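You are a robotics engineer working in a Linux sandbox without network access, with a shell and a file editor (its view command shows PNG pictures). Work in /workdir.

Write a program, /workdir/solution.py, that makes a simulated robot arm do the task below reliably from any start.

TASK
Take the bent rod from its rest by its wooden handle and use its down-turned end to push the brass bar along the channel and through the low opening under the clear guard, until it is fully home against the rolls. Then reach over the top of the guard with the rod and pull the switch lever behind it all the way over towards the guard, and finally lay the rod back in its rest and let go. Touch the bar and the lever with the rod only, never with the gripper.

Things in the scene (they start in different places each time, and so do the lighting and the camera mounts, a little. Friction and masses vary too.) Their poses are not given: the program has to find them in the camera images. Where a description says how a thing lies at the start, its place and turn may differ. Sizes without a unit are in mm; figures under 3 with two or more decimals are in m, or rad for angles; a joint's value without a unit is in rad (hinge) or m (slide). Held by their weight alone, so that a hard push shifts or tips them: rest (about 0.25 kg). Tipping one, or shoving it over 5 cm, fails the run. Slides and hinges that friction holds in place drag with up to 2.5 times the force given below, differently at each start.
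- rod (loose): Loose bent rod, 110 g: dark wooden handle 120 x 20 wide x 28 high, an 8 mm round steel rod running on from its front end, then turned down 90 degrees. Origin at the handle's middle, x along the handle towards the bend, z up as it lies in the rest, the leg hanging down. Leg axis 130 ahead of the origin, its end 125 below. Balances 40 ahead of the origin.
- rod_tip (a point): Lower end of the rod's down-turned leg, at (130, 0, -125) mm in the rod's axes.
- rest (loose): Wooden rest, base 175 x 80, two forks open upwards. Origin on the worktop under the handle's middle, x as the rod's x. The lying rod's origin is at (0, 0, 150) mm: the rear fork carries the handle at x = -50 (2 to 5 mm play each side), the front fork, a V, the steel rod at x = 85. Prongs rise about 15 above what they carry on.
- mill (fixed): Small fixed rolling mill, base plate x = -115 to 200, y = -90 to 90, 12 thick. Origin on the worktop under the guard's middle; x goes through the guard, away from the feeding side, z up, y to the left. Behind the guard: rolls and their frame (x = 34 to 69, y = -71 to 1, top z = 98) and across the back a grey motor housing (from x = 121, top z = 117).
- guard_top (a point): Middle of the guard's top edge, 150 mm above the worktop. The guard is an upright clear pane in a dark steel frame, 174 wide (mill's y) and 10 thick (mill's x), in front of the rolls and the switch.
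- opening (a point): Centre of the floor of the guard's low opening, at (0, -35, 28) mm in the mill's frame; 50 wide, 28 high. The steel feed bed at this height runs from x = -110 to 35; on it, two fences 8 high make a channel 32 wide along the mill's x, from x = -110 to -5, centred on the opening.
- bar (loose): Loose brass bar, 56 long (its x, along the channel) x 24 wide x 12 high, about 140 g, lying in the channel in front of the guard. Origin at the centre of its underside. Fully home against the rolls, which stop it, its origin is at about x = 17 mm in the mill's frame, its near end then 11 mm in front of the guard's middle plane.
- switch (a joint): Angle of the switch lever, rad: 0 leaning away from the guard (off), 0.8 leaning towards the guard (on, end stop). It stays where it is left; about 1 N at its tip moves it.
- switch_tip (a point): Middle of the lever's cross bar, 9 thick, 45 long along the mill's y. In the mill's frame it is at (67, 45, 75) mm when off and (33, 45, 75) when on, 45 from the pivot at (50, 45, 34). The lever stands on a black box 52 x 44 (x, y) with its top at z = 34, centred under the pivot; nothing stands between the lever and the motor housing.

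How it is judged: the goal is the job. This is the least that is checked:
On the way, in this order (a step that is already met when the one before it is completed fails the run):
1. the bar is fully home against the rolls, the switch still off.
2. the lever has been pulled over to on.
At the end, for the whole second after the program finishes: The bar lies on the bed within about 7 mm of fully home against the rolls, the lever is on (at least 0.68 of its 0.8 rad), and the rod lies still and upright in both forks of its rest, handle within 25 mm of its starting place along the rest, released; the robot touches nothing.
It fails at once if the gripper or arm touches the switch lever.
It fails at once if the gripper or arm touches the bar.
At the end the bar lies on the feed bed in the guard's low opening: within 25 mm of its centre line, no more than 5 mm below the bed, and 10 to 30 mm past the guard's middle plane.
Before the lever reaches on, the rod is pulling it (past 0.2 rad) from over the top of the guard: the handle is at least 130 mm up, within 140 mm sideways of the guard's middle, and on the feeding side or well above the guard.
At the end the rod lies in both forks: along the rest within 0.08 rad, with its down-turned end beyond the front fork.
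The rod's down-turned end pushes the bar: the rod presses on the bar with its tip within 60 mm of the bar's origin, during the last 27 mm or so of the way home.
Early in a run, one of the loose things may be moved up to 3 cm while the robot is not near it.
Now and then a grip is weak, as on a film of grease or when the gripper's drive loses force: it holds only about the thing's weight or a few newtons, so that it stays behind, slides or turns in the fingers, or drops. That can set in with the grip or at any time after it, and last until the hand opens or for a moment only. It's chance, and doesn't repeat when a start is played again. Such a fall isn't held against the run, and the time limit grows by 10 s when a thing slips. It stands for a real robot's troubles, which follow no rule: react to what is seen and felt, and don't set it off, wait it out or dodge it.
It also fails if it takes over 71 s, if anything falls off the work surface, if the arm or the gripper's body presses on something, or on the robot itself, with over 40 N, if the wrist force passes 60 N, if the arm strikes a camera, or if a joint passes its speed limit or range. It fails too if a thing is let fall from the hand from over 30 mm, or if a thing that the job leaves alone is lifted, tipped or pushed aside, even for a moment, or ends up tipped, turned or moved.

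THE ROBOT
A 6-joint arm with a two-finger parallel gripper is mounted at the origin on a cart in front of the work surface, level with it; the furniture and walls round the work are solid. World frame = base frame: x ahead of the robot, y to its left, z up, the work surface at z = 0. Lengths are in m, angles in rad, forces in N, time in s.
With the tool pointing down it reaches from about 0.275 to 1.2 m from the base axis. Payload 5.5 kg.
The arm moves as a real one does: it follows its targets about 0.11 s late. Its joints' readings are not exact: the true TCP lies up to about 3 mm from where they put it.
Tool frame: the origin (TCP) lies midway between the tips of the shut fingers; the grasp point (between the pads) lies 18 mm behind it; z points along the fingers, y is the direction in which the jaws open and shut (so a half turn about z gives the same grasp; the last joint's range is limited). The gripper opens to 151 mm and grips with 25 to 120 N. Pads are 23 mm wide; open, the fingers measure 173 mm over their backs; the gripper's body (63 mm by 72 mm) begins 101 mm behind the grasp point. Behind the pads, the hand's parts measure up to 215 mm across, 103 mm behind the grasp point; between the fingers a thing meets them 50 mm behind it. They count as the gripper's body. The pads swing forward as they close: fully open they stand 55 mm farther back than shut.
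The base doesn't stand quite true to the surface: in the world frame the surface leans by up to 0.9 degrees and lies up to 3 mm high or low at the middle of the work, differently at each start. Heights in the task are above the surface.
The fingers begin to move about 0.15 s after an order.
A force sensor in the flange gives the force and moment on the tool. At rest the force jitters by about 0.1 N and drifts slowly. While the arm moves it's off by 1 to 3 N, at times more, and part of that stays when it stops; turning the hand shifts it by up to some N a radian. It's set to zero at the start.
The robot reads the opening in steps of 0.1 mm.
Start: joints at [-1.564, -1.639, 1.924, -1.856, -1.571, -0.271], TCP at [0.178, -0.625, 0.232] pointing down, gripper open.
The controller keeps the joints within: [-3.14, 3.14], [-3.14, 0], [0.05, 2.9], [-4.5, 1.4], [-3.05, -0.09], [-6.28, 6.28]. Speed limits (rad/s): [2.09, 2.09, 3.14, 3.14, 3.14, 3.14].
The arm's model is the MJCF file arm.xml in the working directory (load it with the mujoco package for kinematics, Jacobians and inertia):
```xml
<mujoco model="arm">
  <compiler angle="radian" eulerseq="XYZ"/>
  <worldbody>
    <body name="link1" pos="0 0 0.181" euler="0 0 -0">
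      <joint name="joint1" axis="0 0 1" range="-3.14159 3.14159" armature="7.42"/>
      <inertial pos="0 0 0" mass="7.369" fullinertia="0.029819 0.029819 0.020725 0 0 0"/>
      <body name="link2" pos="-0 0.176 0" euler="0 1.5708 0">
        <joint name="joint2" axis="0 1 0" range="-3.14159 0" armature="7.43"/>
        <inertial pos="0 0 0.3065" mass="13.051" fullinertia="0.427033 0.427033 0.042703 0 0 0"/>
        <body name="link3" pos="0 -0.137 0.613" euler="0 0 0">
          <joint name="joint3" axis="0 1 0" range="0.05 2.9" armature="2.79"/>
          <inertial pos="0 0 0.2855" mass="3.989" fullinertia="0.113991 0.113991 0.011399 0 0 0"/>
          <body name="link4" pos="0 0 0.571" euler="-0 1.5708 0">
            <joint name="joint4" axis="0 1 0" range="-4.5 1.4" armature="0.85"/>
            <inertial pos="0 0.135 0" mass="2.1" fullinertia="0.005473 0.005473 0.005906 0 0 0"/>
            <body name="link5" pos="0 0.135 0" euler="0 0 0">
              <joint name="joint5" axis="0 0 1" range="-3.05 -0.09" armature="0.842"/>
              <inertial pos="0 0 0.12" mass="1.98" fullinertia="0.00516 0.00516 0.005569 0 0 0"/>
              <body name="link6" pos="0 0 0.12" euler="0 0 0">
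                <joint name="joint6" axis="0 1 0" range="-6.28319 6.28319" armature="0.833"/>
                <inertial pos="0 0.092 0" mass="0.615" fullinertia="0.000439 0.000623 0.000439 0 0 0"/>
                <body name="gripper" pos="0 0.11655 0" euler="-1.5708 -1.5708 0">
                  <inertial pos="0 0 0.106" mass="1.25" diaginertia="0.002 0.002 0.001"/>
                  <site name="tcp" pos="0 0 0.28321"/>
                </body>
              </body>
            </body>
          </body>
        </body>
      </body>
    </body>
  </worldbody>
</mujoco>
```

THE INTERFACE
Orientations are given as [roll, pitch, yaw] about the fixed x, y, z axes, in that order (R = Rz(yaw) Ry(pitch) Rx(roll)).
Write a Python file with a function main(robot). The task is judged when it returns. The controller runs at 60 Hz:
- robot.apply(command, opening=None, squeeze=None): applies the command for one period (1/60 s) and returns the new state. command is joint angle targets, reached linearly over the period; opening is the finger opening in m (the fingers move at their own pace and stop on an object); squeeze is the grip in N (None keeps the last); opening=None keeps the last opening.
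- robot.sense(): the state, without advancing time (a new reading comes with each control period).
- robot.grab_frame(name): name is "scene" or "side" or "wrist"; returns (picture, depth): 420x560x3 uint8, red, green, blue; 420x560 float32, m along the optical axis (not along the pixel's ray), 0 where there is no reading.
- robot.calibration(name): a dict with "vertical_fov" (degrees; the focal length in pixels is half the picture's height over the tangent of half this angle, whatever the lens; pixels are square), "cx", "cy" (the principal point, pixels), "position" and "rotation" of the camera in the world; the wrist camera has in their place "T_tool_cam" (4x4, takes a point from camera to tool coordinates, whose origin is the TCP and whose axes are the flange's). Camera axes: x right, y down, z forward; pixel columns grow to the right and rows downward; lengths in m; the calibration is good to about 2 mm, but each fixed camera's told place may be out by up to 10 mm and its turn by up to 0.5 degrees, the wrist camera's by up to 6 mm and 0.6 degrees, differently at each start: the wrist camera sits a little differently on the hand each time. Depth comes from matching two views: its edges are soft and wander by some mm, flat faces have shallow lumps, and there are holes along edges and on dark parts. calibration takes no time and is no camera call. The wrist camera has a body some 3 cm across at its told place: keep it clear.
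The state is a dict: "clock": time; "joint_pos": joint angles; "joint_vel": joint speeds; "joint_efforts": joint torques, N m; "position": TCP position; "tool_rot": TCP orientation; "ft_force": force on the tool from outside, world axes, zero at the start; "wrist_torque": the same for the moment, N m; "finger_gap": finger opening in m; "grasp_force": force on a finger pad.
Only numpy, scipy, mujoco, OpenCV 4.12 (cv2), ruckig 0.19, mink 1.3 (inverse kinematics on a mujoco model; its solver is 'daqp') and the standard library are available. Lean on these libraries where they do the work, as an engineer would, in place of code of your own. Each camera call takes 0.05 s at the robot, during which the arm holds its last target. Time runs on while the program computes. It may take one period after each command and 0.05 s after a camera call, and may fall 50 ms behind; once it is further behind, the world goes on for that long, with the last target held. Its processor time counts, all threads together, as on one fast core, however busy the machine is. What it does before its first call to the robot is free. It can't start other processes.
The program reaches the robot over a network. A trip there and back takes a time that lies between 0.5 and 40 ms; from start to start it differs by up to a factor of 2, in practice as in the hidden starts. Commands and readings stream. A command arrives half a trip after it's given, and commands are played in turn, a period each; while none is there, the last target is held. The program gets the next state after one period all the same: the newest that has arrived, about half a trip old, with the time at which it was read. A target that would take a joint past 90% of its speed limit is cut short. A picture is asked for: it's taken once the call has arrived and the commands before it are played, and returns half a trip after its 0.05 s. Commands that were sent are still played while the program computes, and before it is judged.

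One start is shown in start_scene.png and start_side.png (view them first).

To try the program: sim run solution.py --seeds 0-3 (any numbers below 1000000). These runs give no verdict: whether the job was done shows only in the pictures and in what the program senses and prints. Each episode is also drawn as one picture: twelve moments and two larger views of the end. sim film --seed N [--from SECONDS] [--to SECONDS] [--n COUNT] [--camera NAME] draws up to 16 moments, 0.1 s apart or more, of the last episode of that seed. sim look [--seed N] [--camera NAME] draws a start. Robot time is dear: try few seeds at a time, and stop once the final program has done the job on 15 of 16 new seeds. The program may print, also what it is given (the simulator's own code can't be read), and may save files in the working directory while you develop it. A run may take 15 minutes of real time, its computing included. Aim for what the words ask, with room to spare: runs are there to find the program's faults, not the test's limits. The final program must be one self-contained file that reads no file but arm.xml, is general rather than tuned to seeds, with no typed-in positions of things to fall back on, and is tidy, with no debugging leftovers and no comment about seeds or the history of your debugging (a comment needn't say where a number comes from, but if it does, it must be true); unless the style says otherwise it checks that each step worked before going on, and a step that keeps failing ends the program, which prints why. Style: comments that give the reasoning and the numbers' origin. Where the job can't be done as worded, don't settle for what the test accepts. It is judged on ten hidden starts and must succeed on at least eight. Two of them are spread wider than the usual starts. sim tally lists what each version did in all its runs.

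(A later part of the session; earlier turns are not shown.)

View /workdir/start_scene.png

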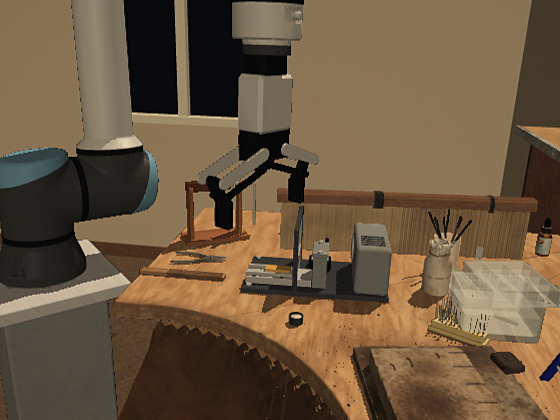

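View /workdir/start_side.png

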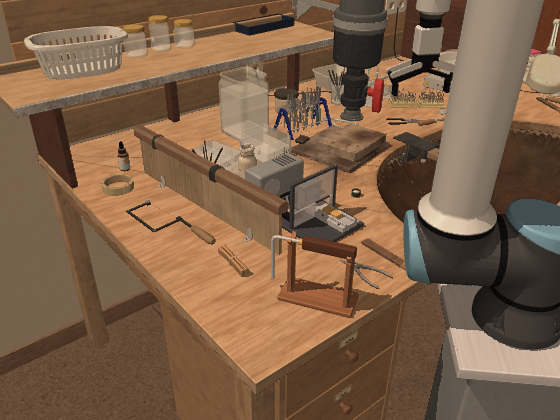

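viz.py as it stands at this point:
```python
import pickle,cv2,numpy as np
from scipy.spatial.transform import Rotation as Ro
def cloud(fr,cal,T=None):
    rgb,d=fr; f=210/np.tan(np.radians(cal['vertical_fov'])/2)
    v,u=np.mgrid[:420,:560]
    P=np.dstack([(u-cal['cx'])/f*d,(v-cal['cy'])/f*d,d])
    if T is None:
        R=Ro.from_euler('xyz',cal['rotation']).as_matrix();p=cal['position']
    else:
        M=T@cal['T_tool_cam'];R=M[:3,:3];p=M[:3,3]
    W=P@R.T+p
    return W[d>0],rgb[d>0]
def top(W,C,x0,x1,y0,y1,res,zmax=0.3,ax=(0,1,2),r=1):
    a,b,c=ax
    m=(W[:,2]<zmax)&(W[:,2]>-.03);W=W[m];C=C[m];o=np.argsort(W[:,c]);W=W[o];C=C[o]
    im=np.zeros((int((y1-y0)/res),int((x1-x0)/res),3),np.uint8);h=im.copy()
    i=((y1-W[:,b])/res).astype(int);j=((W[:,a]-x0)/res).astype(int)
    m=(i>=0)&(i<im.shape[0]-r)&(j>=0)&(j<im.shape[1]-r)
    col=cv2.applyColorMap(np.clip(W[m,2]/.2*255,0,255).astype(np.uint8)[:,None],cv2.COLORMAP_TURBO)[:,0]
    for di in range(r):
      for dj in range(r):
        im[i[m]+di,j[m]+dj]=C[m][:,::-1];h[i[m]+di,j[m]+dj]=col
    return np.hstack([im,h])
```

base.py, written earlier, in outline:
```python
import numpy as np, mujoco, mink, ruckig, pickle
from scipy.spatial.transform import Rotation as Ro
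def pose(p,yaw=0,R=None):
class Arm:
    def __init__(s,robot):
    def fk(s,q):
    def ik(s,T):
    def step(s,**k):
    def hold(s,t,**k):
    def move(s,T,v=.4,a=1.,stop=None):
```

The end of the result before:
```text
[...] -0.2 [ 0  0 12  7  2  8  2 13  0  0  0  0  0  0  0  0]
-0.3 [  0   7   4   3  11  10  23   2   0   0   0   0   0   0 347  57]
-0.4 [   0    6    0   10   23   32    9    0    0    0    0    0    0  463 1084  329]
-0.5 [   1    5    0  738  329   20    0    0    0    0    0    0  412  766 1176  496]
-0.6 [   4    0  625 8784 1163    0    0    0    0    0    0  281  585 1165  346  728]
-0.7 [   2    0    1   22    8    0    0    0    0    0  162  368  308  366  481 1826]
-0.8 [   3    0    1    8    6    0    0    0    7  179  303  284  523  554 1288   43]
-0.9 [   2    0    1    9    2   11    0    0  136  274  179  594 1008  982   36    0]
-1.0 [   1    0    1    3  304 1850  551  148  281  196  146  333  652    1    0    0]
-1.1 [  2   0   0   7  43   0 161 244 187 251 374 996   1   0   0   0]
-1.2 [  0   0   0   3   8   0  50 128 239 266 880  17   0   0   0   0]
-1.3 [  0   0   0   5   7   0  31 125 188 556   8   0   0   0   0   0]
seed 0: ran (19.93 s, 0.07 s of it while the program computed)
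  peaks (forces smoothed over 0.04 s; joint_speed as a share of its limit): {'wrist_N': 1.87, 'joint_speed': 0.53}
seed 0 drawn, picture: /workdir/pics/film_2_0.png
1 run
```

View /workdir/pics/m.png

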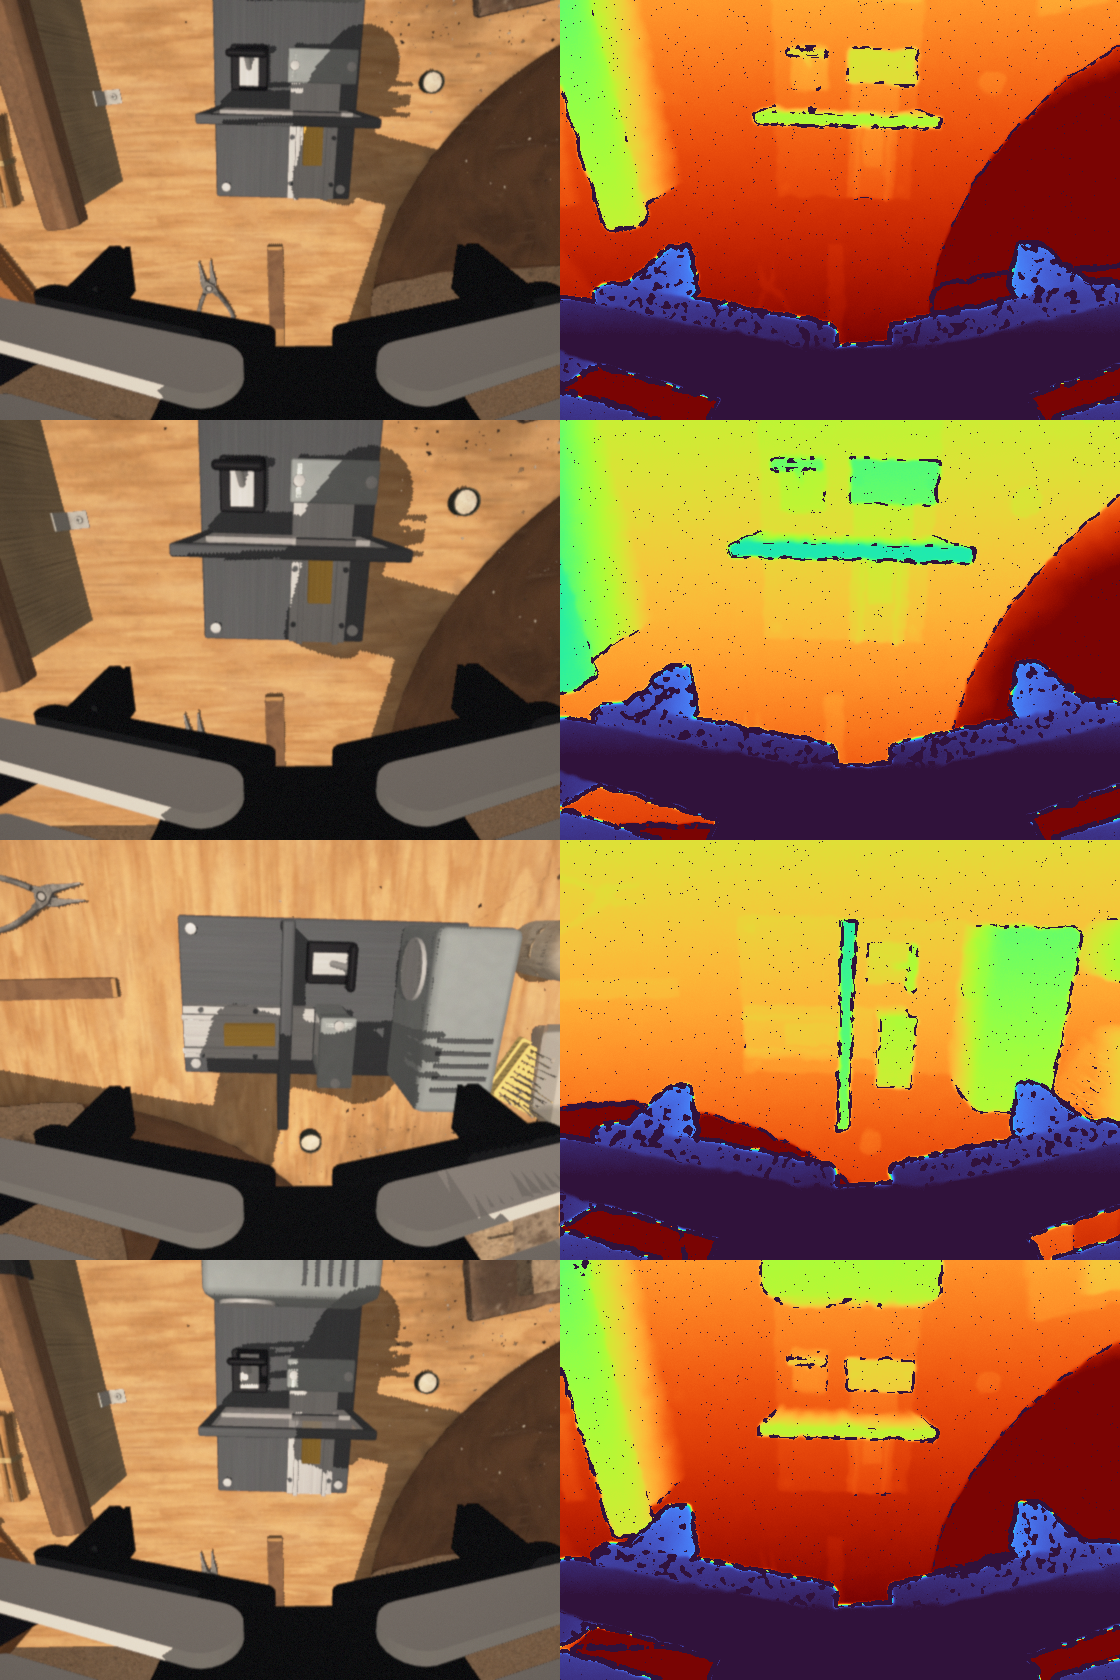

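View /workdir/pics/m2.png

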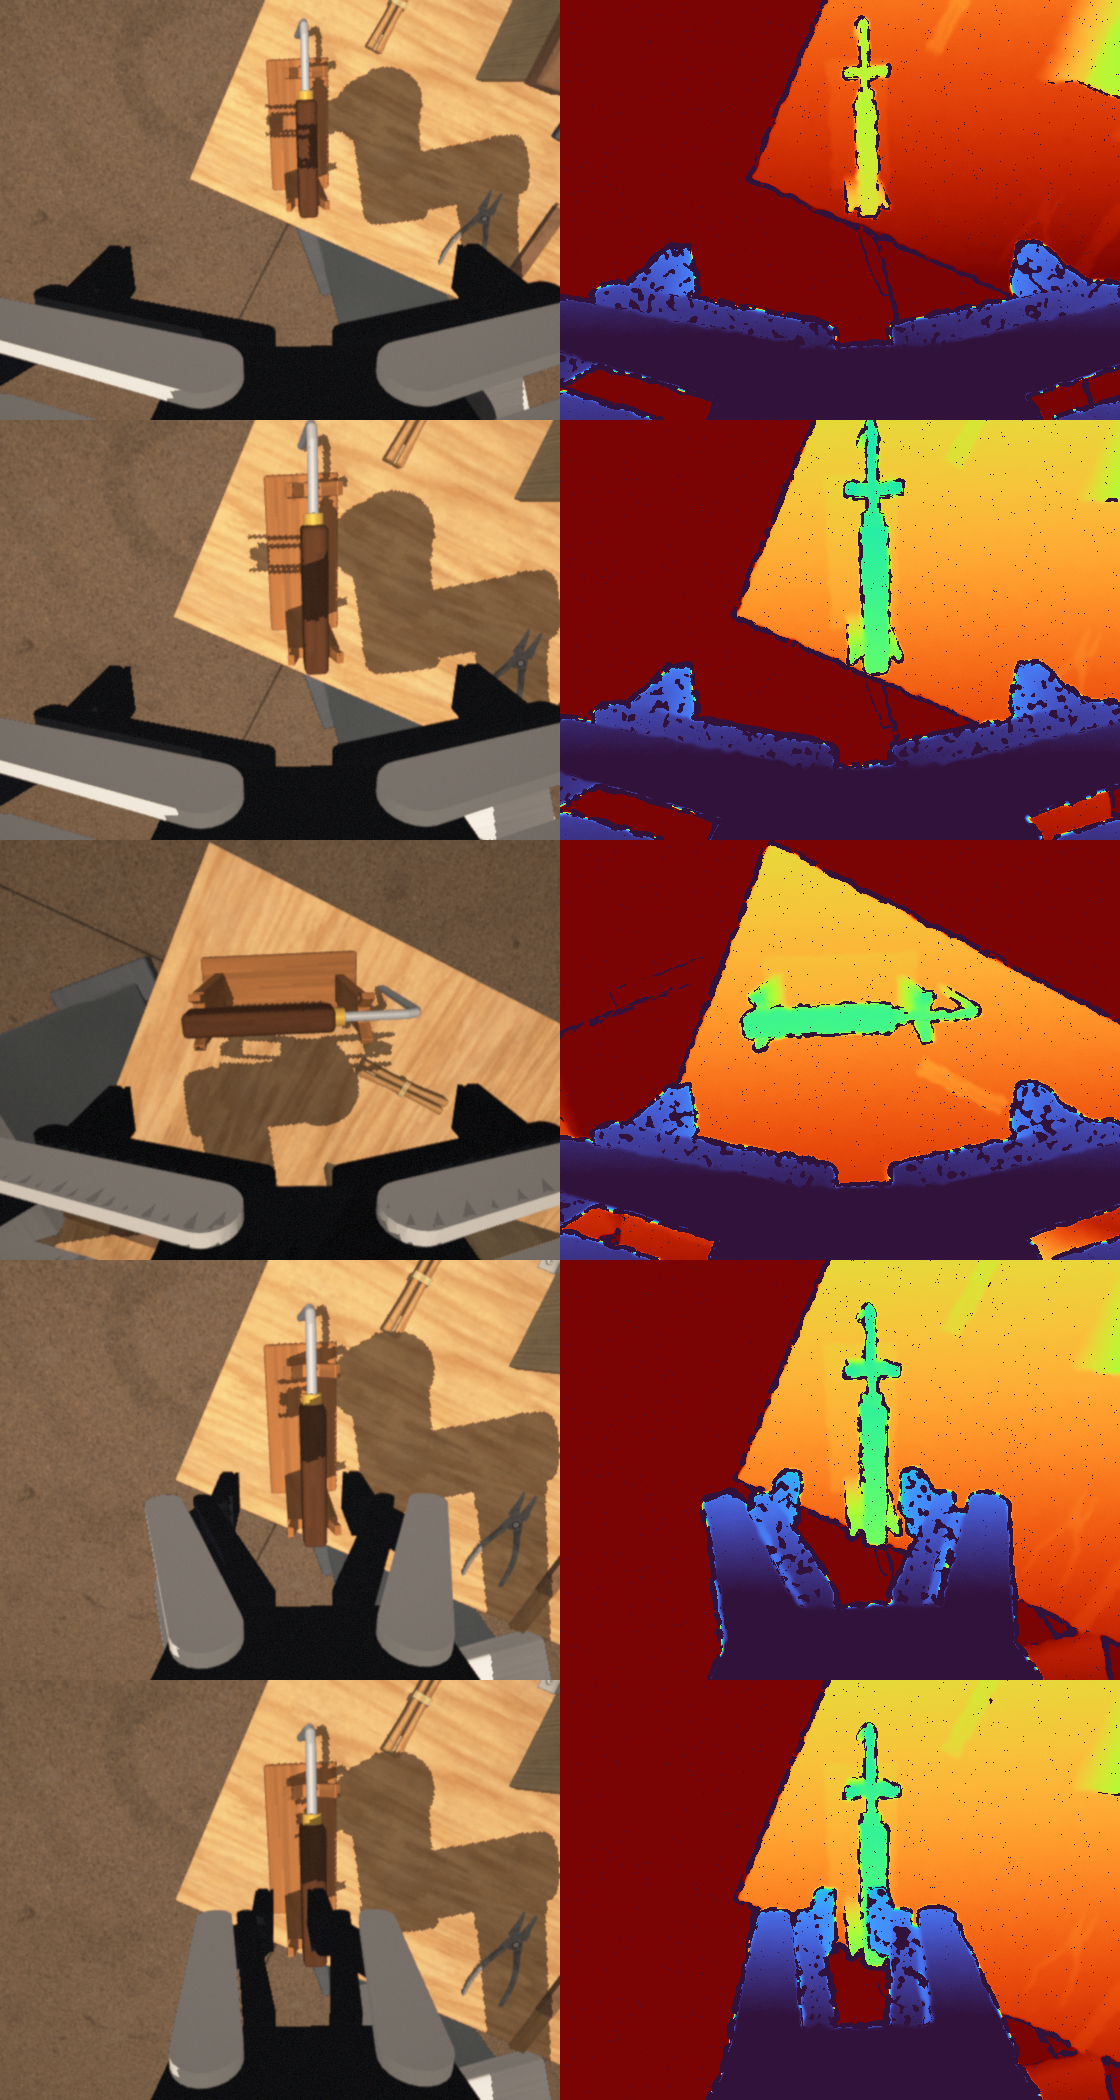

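```bash
cd /workdir; cat > t.py <<'E'
from viz import *
from base import pose
F,L=pickle.load(open('data/p1.pkl','rb'))
F={f['tag']:f for f in F if f['name']=='wrist'}
M=pose([.455,-.405,0],-.8);S=pose([.555,.095,0],-.35)
o=[]
for t in ('m2','m3','m4'):
    f=F[t];W,C=cloud(f['fr'],f['cal'],np.linalg.inv(M)@f['T'])
    o.append(top(W,C,-.15,.22,-.12,.12,.0005,r=2,zmax=.19))
    print(t,np.median(W[(abs(W[:,2])<.01),2]), np.median(W[(abs(W[:,2]-.15)<.01)&(abs(W[:,1])<.08)&(abs(W[:,0])<.04)],0))
cv2.imwrite('pics/m.png',np.vstack(o))
o=[]
for t in ('r2','r3','r5'):
    f=F[t];W,C=cloud(f['fr'],f['cal'],np.linalg.inv(S)@f['T'])
    m=abs(W[:,1])<.05
    o.append(np.hstack([top(W,C,-.1,.16,-.06,.06,.0004,r=2,zmax=.19),top(W[m],C[m],-.1,.16,.08,.2,.0004,r=2,zmax=.19,ax=(0,2,1))[:,:650]]))
for t in ('r2','r4','r5','r6'):
    f=F[t];W,C=cloud(f['fr'],f['cal'],np.eye(4));m=W[:,2]<.02
    print(t,f['st']['finger_gap'])
    for z in np.arange(-.12,.01,.01):
        k=(abs(W[:,2]-z)<.005)
        l=k&(W[:,1]<0);r=k&(W[:,1]>0)
        if l.sum()>20 and r.sum()>20: print('  %.2f'%z,np.round(1e3*np.r_[np.percentile(W[l,1],[2,98]),np.percentile(W[r,1],[2,98]),np.median(W[l,0]),np.median(W[r,0])],1))
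cv2.imwrite('pics/m2.png',np.vstack(o))
E
python t.py
```

View /workdir/pics/m.png

View /workdir/pics/m2.png

View /workdir/pics/film_2_0.png

```text
m2 0.0023409180650439954 [-0.00517138  0.00178569  0.15114795]
m3 0.0025726204906681427 [0.00131657 0.01306137 0.15100672]
m4 0.0019646889156408887 [-0.00494319  0.00216067  0.15044166]
r2 0.150792
  -0.12 [-93.1  -9.   13.7  85.9   7.9   8.6]
  -0.11 [-94.9 -21.3  26.4  86.4   8.2   8.6]
  -0.10 [-103.2  -20.5   26.7   94.1    8.     8.9]
  -0.09 [-115.8  -35.3   17.9  104.3    6.5    6.1]
  -0.08 [-114.6  -64.    50.3  104.3    3.9    4.9]
  -0.07 [-97.5 -70.6  74.5  97.3   1.3   2. ]
  -0.06 [-106.7  -71.9   78.4   95.1   -0.3    1.7]
  -0.05 [-154.   -74.3   46.4  130.7   -6.8   -7. ]
  -0.04 [-165.1  -60.7   32.   125.2  -14.5  -17.5]
  -0.03 [-128.9  -82.3   90.7  149.9  -14.9  -23. ]
r4 0.060024
  -0.12 [-40.2  -6.4  13.1  47.9  15.6  15.8]
  -0.11 [-44.7  -9.2  15.1  51.6  15.7  15.9]
  -0.10 [-48.2 -12.1  20.   56.5  15.3  15.9]
  -0.09 [-52.2 -17.   23.1  59.2  14.   14.3]
  -0.08 [-56.6 -19.3  21.2  62.7  10.3  15.1]
  -0.07 [-59.3 -25.6  32.1  67.1   8.1   8.2]
  -0.06 [-62.1 -26.1  34.7  68.7   5.5   3.6]
  -0.05 [-66.6 -27.4  34.8  71.9   6.    4.5]
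  -0.04 [-70.5 -27.2  33.   75.8   4.1   1. ]
  -0.03 [-73.6 -26.6  32.6  77.1   5.5   2.2]
  -0.02 [-78.6 -26.1  32.6  83.5   6.8   0.3]
  -0.01 [-80.4 -26.5  33.1  64.4   4.1   2.9]
  -0.00 [-86.6 -27.5  32.2  95.7  -7.9  -2.6]
r5 0.020007999999999998
  -0.12 [-32.9  -6.2  13.   41.   15.8  15.9]
  -0.11 [-33.5  -7.5  14.   42.6  16.   16. ]
  -0.10 [-34.5  -8.3  15.3  43.7  15.8  16. ]
  -0.09 [-35.7 -10.1  17.3  45.7  15.6  15.1]
  -0.08 [-37.2 -10.2  17.8  46.1  13.1  15.3]
  -0.07 [-39.7 -10.2  19.2  48.9   8.9  11.9]
  -0.06 [-42.3 -10.5  19.8  53.1   8.4   8.6]
  -0.05 [-44.5 -10.3  19.3  53.2   7.4   3. ]
  -0.04 [-34.1  -7.8  13.7  40.1   1.9   1.2]
  -0.03 [-41.8  -6.9  12.8  55.3   5.2   3.6]
  -0.02 [-36.1  -7.1  13.   54.1   6.2   6.5]
  -0.01 [-40.9  -7.3  13.2  56.3   6.4   4.2]
  -0.00 [-65.3  -7.4  14.   66.5   1.9   3.5]
r6 0.0
  -0.12 [-29.2  -5.7  12.   38.1  15.9  15.9]
  -0.11 [-30.4  -5.9  12.3  38.5  15.9  15.9]
  -0.10 [-29.8  -5.6  12.3  39.1  15.6  15.5]
  -0.09 [-29.2  -6.2  12.7  36.5  15.9  14.9]
  -0.08 [-29.3  -5.9  12.3  36.   15.9  15.7]
  -0.07 [-30.   -5.3  11.9  37.5  15.3   9.4]
  -0.06 [-33.5  -4.5  11.7  44.2   8.8   8.4]
  -0.05 [-33.1  -2.4   9.7  39.2   6.5  -0.1]
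  -0.04 [-29.1  -0.1   0.4  21.7   3.4  -1.1]
  -0.03 [-43.7  -0.    0.5  38.6   7.4   7.3]
  -0.02 [-36.3  -0.4   0.2  71.8   7.3   7.3]
  -0.01 [-44.9  -0.3   0.8  26.2   7.    7.1]
  -0.00 [-64.1  -0.4   0.3  48.3  -2.6   4.6]
```

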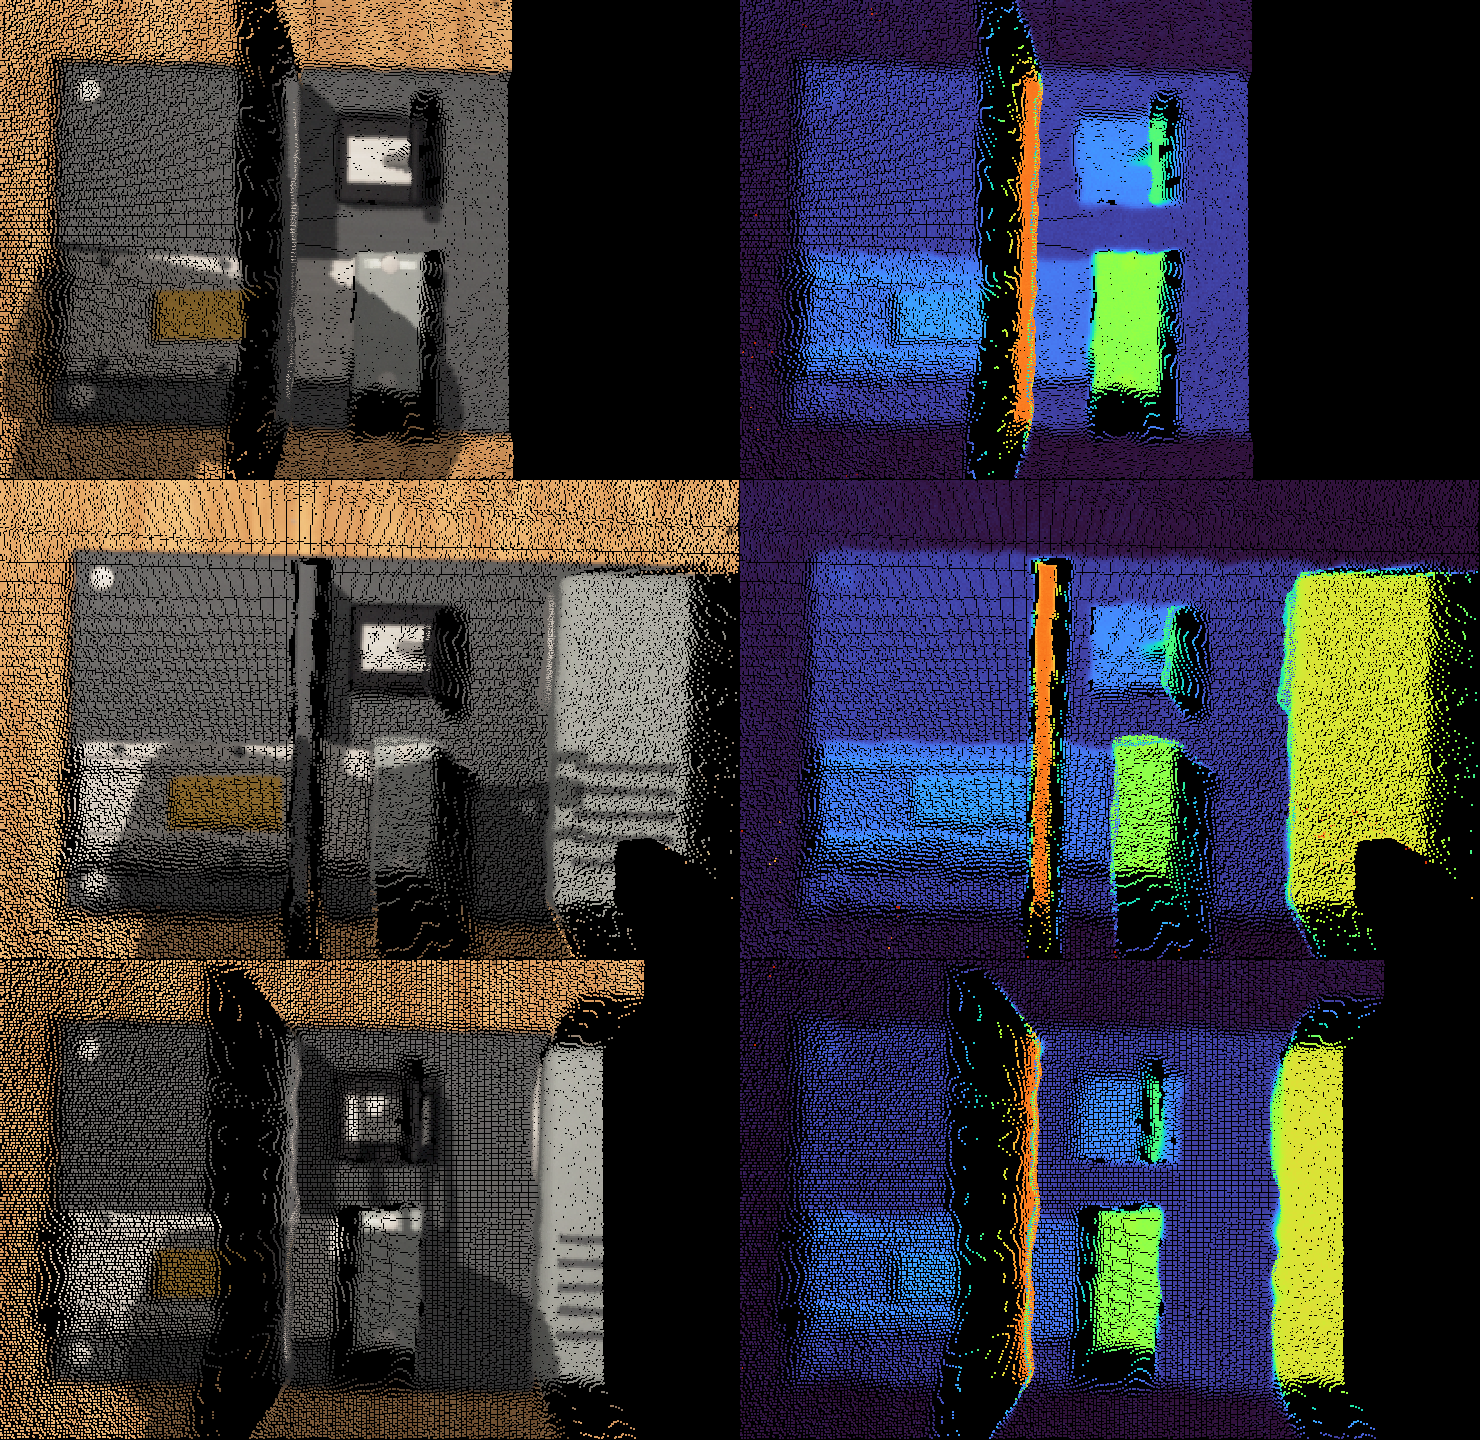

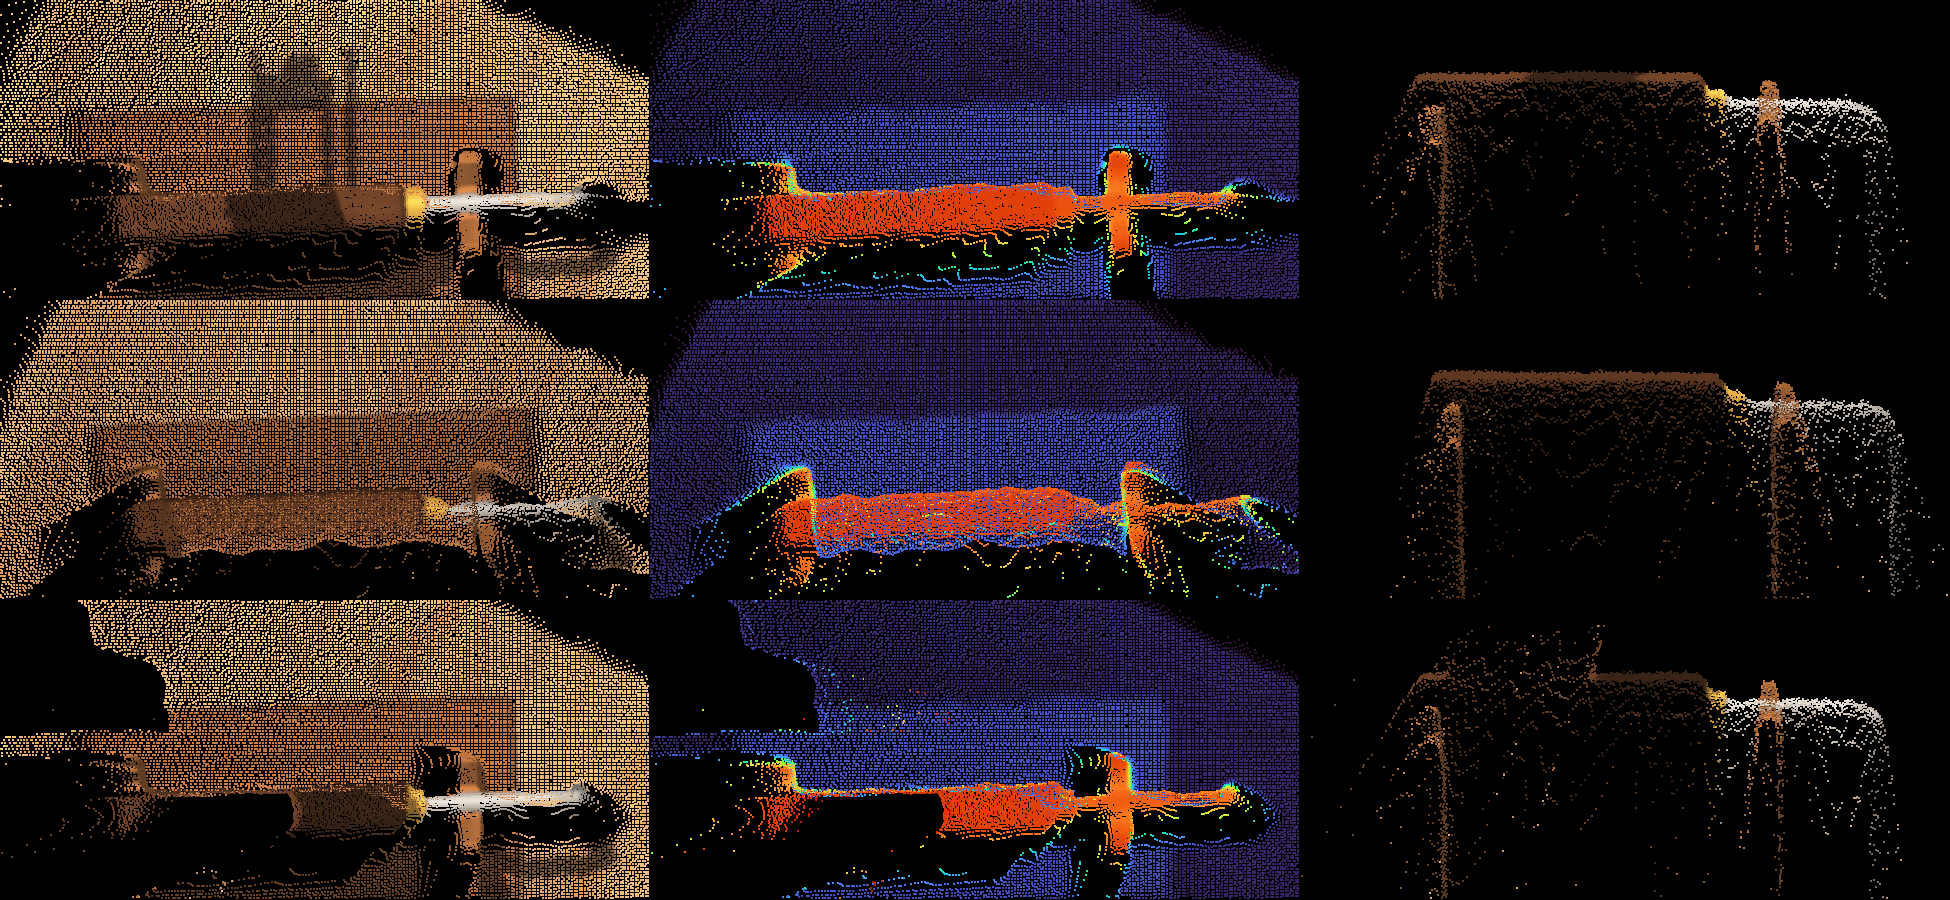

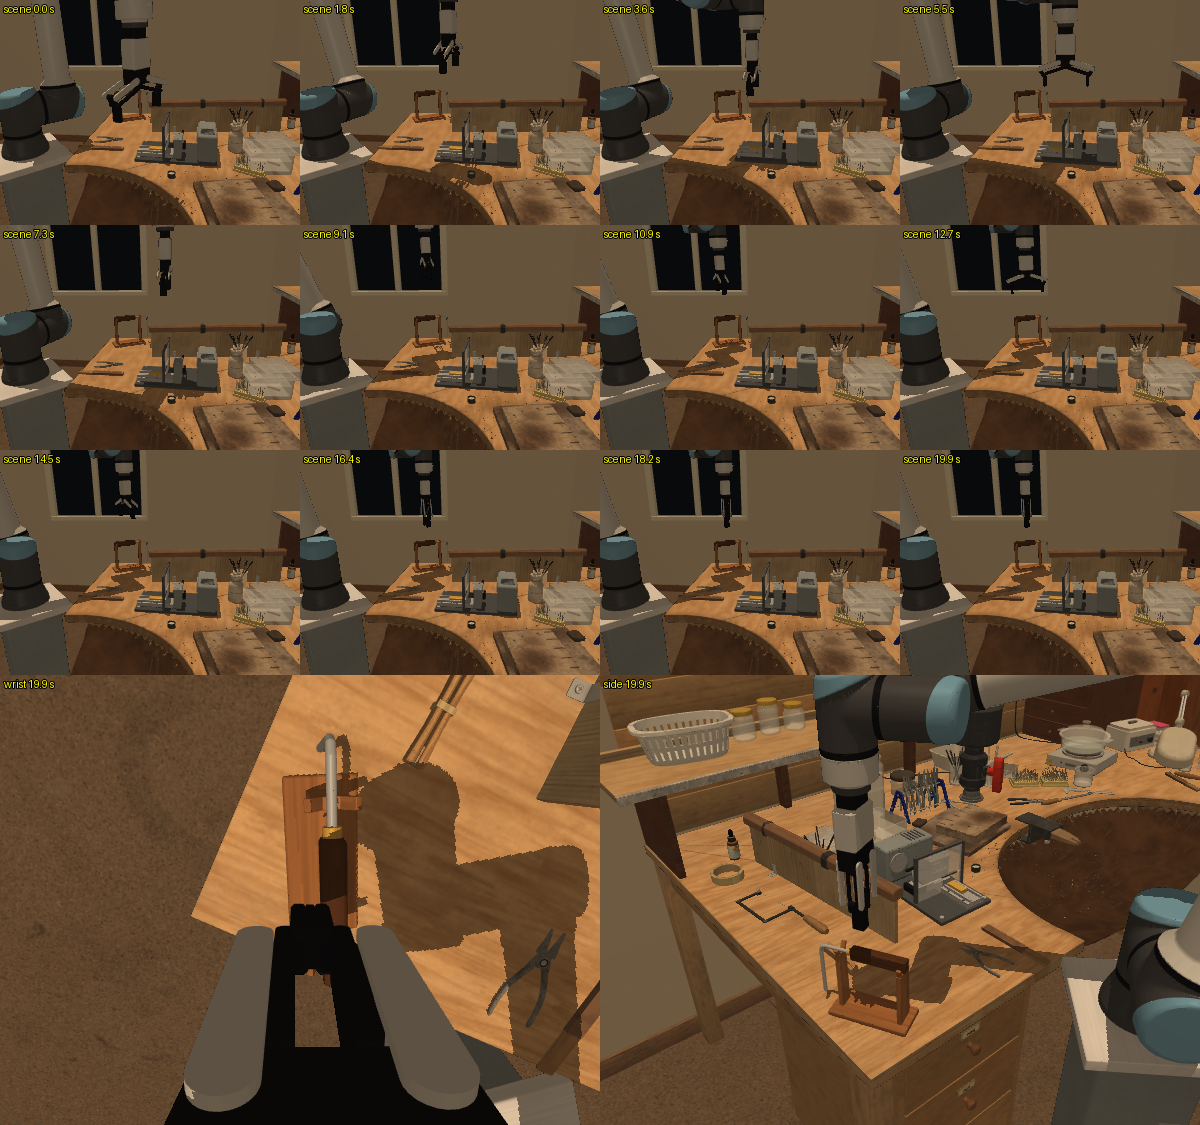

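```bash
cd /workdir; cat > t.py <<'E'
from viz import *
from base import pose
import matplotlib
E
python t.py 2>&1 | tail -1
cat > t.py <<'E'
from viz import *
from base import pose
F,L=pickle.load(open('data/p1.pkl','rb'))
F={f['tag']:f for f in F if f['name']=='wrist'}
def sc(W,C,a,b,x0,x1,y0,y1,res=.00025):
    im=np.full((int((y1-y0)/res),int((x1-x0)/res),3),(90,60,30),np.uint8)
    for g in np.arange(-.3,.3,.01):
        c=(160,160,160) if abs(g)<1e-6 else (110,80,50)
        cv2.line(im,(int((g-x0)/res),0),(int((g-x0)/res),9999),c);cv2.line(im,(0,int((y1-g)/res)),(9999,int((y1-g)/res)),c)
    i=((y1-W[:,b])/res).astype(int);j=((W[:,a]-x0)/res).astype(int)
    m=(i>=0)&(i<im.shape[0]-1)&(j>=0)&(j<im.shape[1]-1)
    for di in (0,1):
        for dj in (0,1): im[i[m]+di,j[m]+dj]=np.clip(C[m][:,::-1]*1.3,0,255)
    return im
if __name__=='__main__':
  o=[]
  for t in ('r4','r5','r6'):
    f=F[t];W,C=cloud(f['fr'],f['cal'],np.eye(4));m=(W[:,2]<.02)&(abs(W[:,1])<.05)
    o.append(np.hstack([sc(W[m],C[m],0,2,-.04,.04,-.08,.02),sc(W[m],C[m],1,2,-.06,.06,-.08,.02)]))
  S=pose([.555,.095,0],-.35)@pose([.005,-.022,.005],.045)
  f=F['r2'];W,C=cloud(f['fr'],f['cal'],np.linalg.inv(S)@f['T'])
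  f=F['r3'];W2,C2=cloud(f['fr'],f['cal'],np.linalg.inv(S)@f['T'])
  a=abs(W[:,0]+.05)<.008;b=abs(W[:,0]-.085)<.008;a2=abs(W2[:,0]+.045)<.008;b2=abs(W2[:,0]-.09)<.01
  r=np.hstack([sc(np.r_[W[a],W2[a2]],np.r_[C[a],C2[a2]],1,2,-.06,.06,-.01,.18,.0003),sc(np.r_[W[b],W2[b2]],np.r_[C[b],C2[b2]],1,2,-.06,.06,-.01,.18,.0003)])
  m=abs(W2[:,1])<.03
  r2=sc(W2[m],C2[m],0,2,-.08,.16,-.01,.18,.0003)
  A=np.vstack(o);B=np.vstack([r,r2[:,:800]]);A=np.pad(A,((0,B.shape[0]-A.shape[0]),(0,0),(0,0)))
  cv2.imwrite('pics/m.png',np.hstack([A,B]))
  c=np.array([l['cmd'] for l in L]);q=np.array([l['joint_pos'] for l in L]);t=np.array([l['clock'] for l in L])
  np.set_printoptions(precision=3,suppress=True,linewidth=200)
  for i in list(range(120,200,3))+list(range(len(L)-230,len(L),8)):print(t[i],1e3*(c[i]-q[i]),L[i]['ft_force'],L[i]['wrist_torque'],L[i]['finger_gap'])
E
python t.py
```

View /workdir/pics/m.png

```text
ModuleNotFoundError: No module named 'matplotlib'
2.0 [42.959  0.586  3.27  -3.798 -0.12   9.592] [-3.283  1.109 -0.678] [ 0.225 -0.049  0.023] 0.150792
2.05 [30.822  0.884  2.017 -2.858 -0.125  7.029] [-1.896  0.913 -0.392] [ 0.203 -0.081  0.018] 0.150792
2.1 [19.204  0.779  1.101 -1.865 -0.126  4.47 ] [-3.542  1.026 -0.306] [ 0.213 -0.047  0.024] 0.150792
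2.15 [ 9.857  0.526  0.492 -1.017 -0.122  2.371] [-3.61   1.729 -1.028] [ 0.211 -0.052  0.019] 0.150792
2.2 [ 4.094  0.306  0.155 -0.48  -0.11   1.059] [-4.2    0.952 -0.251] [0.174 0.001 0.018] 0.150792
2.25 [ 1.379  0.166  0.024 -0.206 -0.076  0.431] [-4.683  0.426 -0.197] [0.066 0.094 0.028] 0.150792
2.3 [ 0.355  0.087 -0.012 -0.084 -0.035  0.168] [-5.237  0.466 -0.197] [0.027 0.15  0.027] 0.150792
2.35 [ 0.038  0.041 -0.012 -0.034 -0.016  0.066] [-4.95  -0.202 -0.209] [-0.007  0.165  0.016] 0.150792
2.4 [-0.038  0.022 -0.005 -0.014 -0.006  0.026] [-5.102  0.113 -0.429] [-0.011  0.164  0.025] 0.150792
2.45 [-0.041  0.009 -0.006 -0.004 -0.     0.01 ] [-5.198  0.029 -0.534] [-0.013  0.178  0.021] 0.150792
2.5 [-0.028  0.003  0.002 -0.001 -0.     0.005] [-5.186 -0.176 -0.299] [-0.012  0.177  0.023] 0.150792
2.6333 [-0.005  0.011  0.079 -0.09   0.002  0.003] [-5.23   0.048 -0.344] [-0.019  0.172  0.019] 0.150792
2.6833 [-0.001  0.179  1.234 -1.411  0.001 -0.004] [-5.053 -0.291 -0.511] [-0.017  0.169  0.014] 0.150792
2.7333 [-0.002  0.735  4.976 -5.684 -0.    -0.   ] [-5.083 -0.093 -0.479] [-0.014  0.178  0.023] 0.150792
2.7833 [ -0.001   1.85   11.965 -13.629  -0.001   0.001] [-4.535 -0.006 -0.353] [0.001 0.171 0.025] 0.150792
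2.8333 [ -0.003   3.508  21.202 -24.199  -0.002  -0.002] [-4.48  -0.043  1.305] [-0.008  0.155  0.024] 0.150792
2.8833 [ -0.011   5.652  31.253 -36.018  -0.002  -0.   ] [-4.022 -0.499  1.768] [-0.008  0.129  0.023] 0.150792
2.9333 [ -0.014   8.075  40.093 -47.109  -0.     -0.001] [-3.566  0.556  1.967] [0.004 0.111 0.006] 0.150792
2.9833 [ -0.018  10.428  46.239 -55.417  -0.001   0.002] [-4.451 -0.461  1.713] [-0.004  0.142  0.025] 0.150792
3.0333 [ -0.018  12.278  48.54  -59.639  -0.001  -0.001] [-3.334 -0.411  1.918] [-0.006  0.114  0.018] 0.150792
3.0833 [ -0.015  13.057  46.759 -59.07   -0.001   0.   ] [-3.787  0.722  0.712] [-0.015  0.135  0.021] 0.150792
3.1333 [ -0.012  12.678  41.152 -53.452   0.001  -0.002] [-4.432 -0.673 -0.425] [-0.039  0.134  0.006] 0.150792
3.1833 [ -0.006  10.948  32.876 -43.929   0.     -0.002] [-4.482 -0.78  -1.281] [-0.016  0.137  0.018] 0.150792
3.2333 [  0.002   8.239  23.37  -32.218  -0.003   0.   ] [-3.757 -0.586 -1.991] [-0.005  0.125  0.021] 0.150792
3.2833 [  0.011   5.31   14.158 -20.328   0.002  -0.001] [-4.352  0.024 -1.7  ] [0.01  0.151 0.02 ] 0.150792
3.3333 [  0.016   2.63    7.057 -10.696  -0.001   0.   ] [-4.163 -0.126 -1.86 ] [-0.002  0.131  0.025] 0.150792
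3.3833 [ 0.018  0.984  2.685 -4.809  0.    -0.002] [-4.379 -0.211 -1.443] [-0.004  0.138  0.02 ] 0.150792
14.4833 [  5.      2.451  -1.958  -0.493  -0.007 154.937] [-8.974 -3.382  0.316] [-0.112  0.272  0.058] 0.150792
14.6167 [ 2.561  1.265 -1.014 -0.254 -0.011 80.361] [-8.048 -3.034 -0.418] [-0.086  0.243  0.049] 0.150792
14.75 [ 0.537  0.267 -0.219 -0.056 -0.012 17.869] [-7.882 -2.53  -0.484] [-0.065  0.237  0.052] 0.150792
14.8833 [ 0.028  0.011 -0.014 -0.005 -0.004  1.637] [-7.495 -2.605 -0.371] [-0.099  0.232  0.044] 0.150792
15.0167 [-0.002  0.001  0.009  0.005 -0.     0.143] [-7.651 -2.46  -0.323] [-0.095  0.219  0.047] 0.14274
15.15 [ 0.    -0.    -0.005 -0.001  0.001  0.016] [-7.748 -2.444 -0.302] [-0.087  0.232  0.046] 0.124318
15.2833 [ 0.002 -0.002 -0.002 -0.005  0.    -0.   ] [-7.338 -2.364 -0.204] [-0.092  0.238  0.047] 0.09991799999999999
15.4167 [-0.    -0.    -0.002 -0.001 -0.001 -0.001] [-7.856 -2.537 -0.451] [-0.09   0.234  0.043] 0.075152
15.55 [-0.004 -0.004 -0.005 -0.003 -0.001  0.002] [-7.484 -2.727 -0.422] [-0.093  0.231  0.037] 0.060024
15.6833 [ 0.001  0.    -0.002  0.001 -0.001 -0.001] [-7.097 -2.465 -0.21 ] [-0.097  0.227  0.049] 0.060024
15.8167 [-0.001  0.001  0.    -0.     0.001 -0.002] [-7.502 -2.612 -0.111] [-0.1    0.234  0.048] 0.060024
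15.95 [ 0.001  0.001  0.001  0.001 -0.     0.002] [-7.361 -2.368 -0.233] [-0.09   0.232  0.055] 0.060024
16.0833 [ 0.     0.002  0.001 -0.002 -0.003 -0.001] [-7.468 -2.725 -0.346] [-0.092  0.232  0.045] 0.060024
16.3 [ 0.    -0.001 -0.001  0.001  0.    -0.001] [-7.287 -2.607 -0.442] [-0.086  0.234  0.049] 0.060024
16.4333 [-0.004  0.002  0.002 -0.    -0.003 -0.002] [-7.505 -2.752 -0.291] [-0.084  0.225  0.041] 0.050996
16.5667 [-0.    -0.002 -0.001  0.002 -0.003  0.002] [-7.203 -2.244 -0.309] [-0.09   0.225  0.049] 0.029646
16.7 [-0.001  0.001 -0.001  0.002 -0.     0.002] [-7.354 -2.456 -0.366] [-0.089  0.23   0.041] 0.020007999999999998
16.8333 [ 0.004 -0.001  0.     0.     0.001 -0.   ] [-7.486 -2.328 -0.438] [-0.093  0.231  0.047] 0.020007999999999998
16.9667 [-0.004  0.001  0.     0.003  0.     0.003] [-7.493 -2.508 -0.423] [-0.086  0.236  0.04 ] 0.020007999999999998
17.1 [-0.     0.     0.002  0.001  0.001 -0.001] [-7.256 -2.232 -0.297] [-0.096  0.231  0.045] 0.020007999999999998
17.2333 [-0.002  0.     0.    -0.    -0.001 -0.   ] [-7.48  -2.644 -0.089] [-0.088  0.225  0.04 ] 0.020007999999999998
17.3667 [ 0.001 -0.001 -0.001  0.002  0.001  0.002] [-7.478 -2.416 -0.36 ] [-0.09   0.236  0.044] 0.020007999999999998
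17.5 [ 0.002  0.002 -0.     0.     0.002  0.001] [-7.561 -2.576 -0.325] [-0.091  0.234  0.042] 0.020007999999999998
17.7167 [ 0.    -0.     0.001 -0.002 -0.    -0.   ] [-7.64  -2.074 -0.526] [-0.083  0.247  0.041] 0.020007999999999998
17.85 [-0.    -0.     0.001  0.    -0.004 -0.001] [-7.504 -2.338 -0.76 ] [-0.094  0.227  0.052] 0.013663999999999999
17.9833 [-0.002 -0.001 -0.001 -0.001  0.001 -0.002] [-7.462 -2.428 -0.561] [-0.091  0.227  0.046] 0.0
18.1167 [0.002 0.    0.001 0.001 0.001 0.001] [-7.261 -2.336 -0.344] [-0.095  0.231  0.046] 0.0
18.25 [-0.     0.001 -0.002 -0.002  0.    -0.002] [-7.489 -2.53  -0.2  ] [-0.087  0.232  0.046] 0.0
18.3833 [-0.001  0.    -0.001  0.002 -0.004 -0.001] [-7.201 -2.097 -0.445] [-0.095  0.232  0.041] -0.0
```

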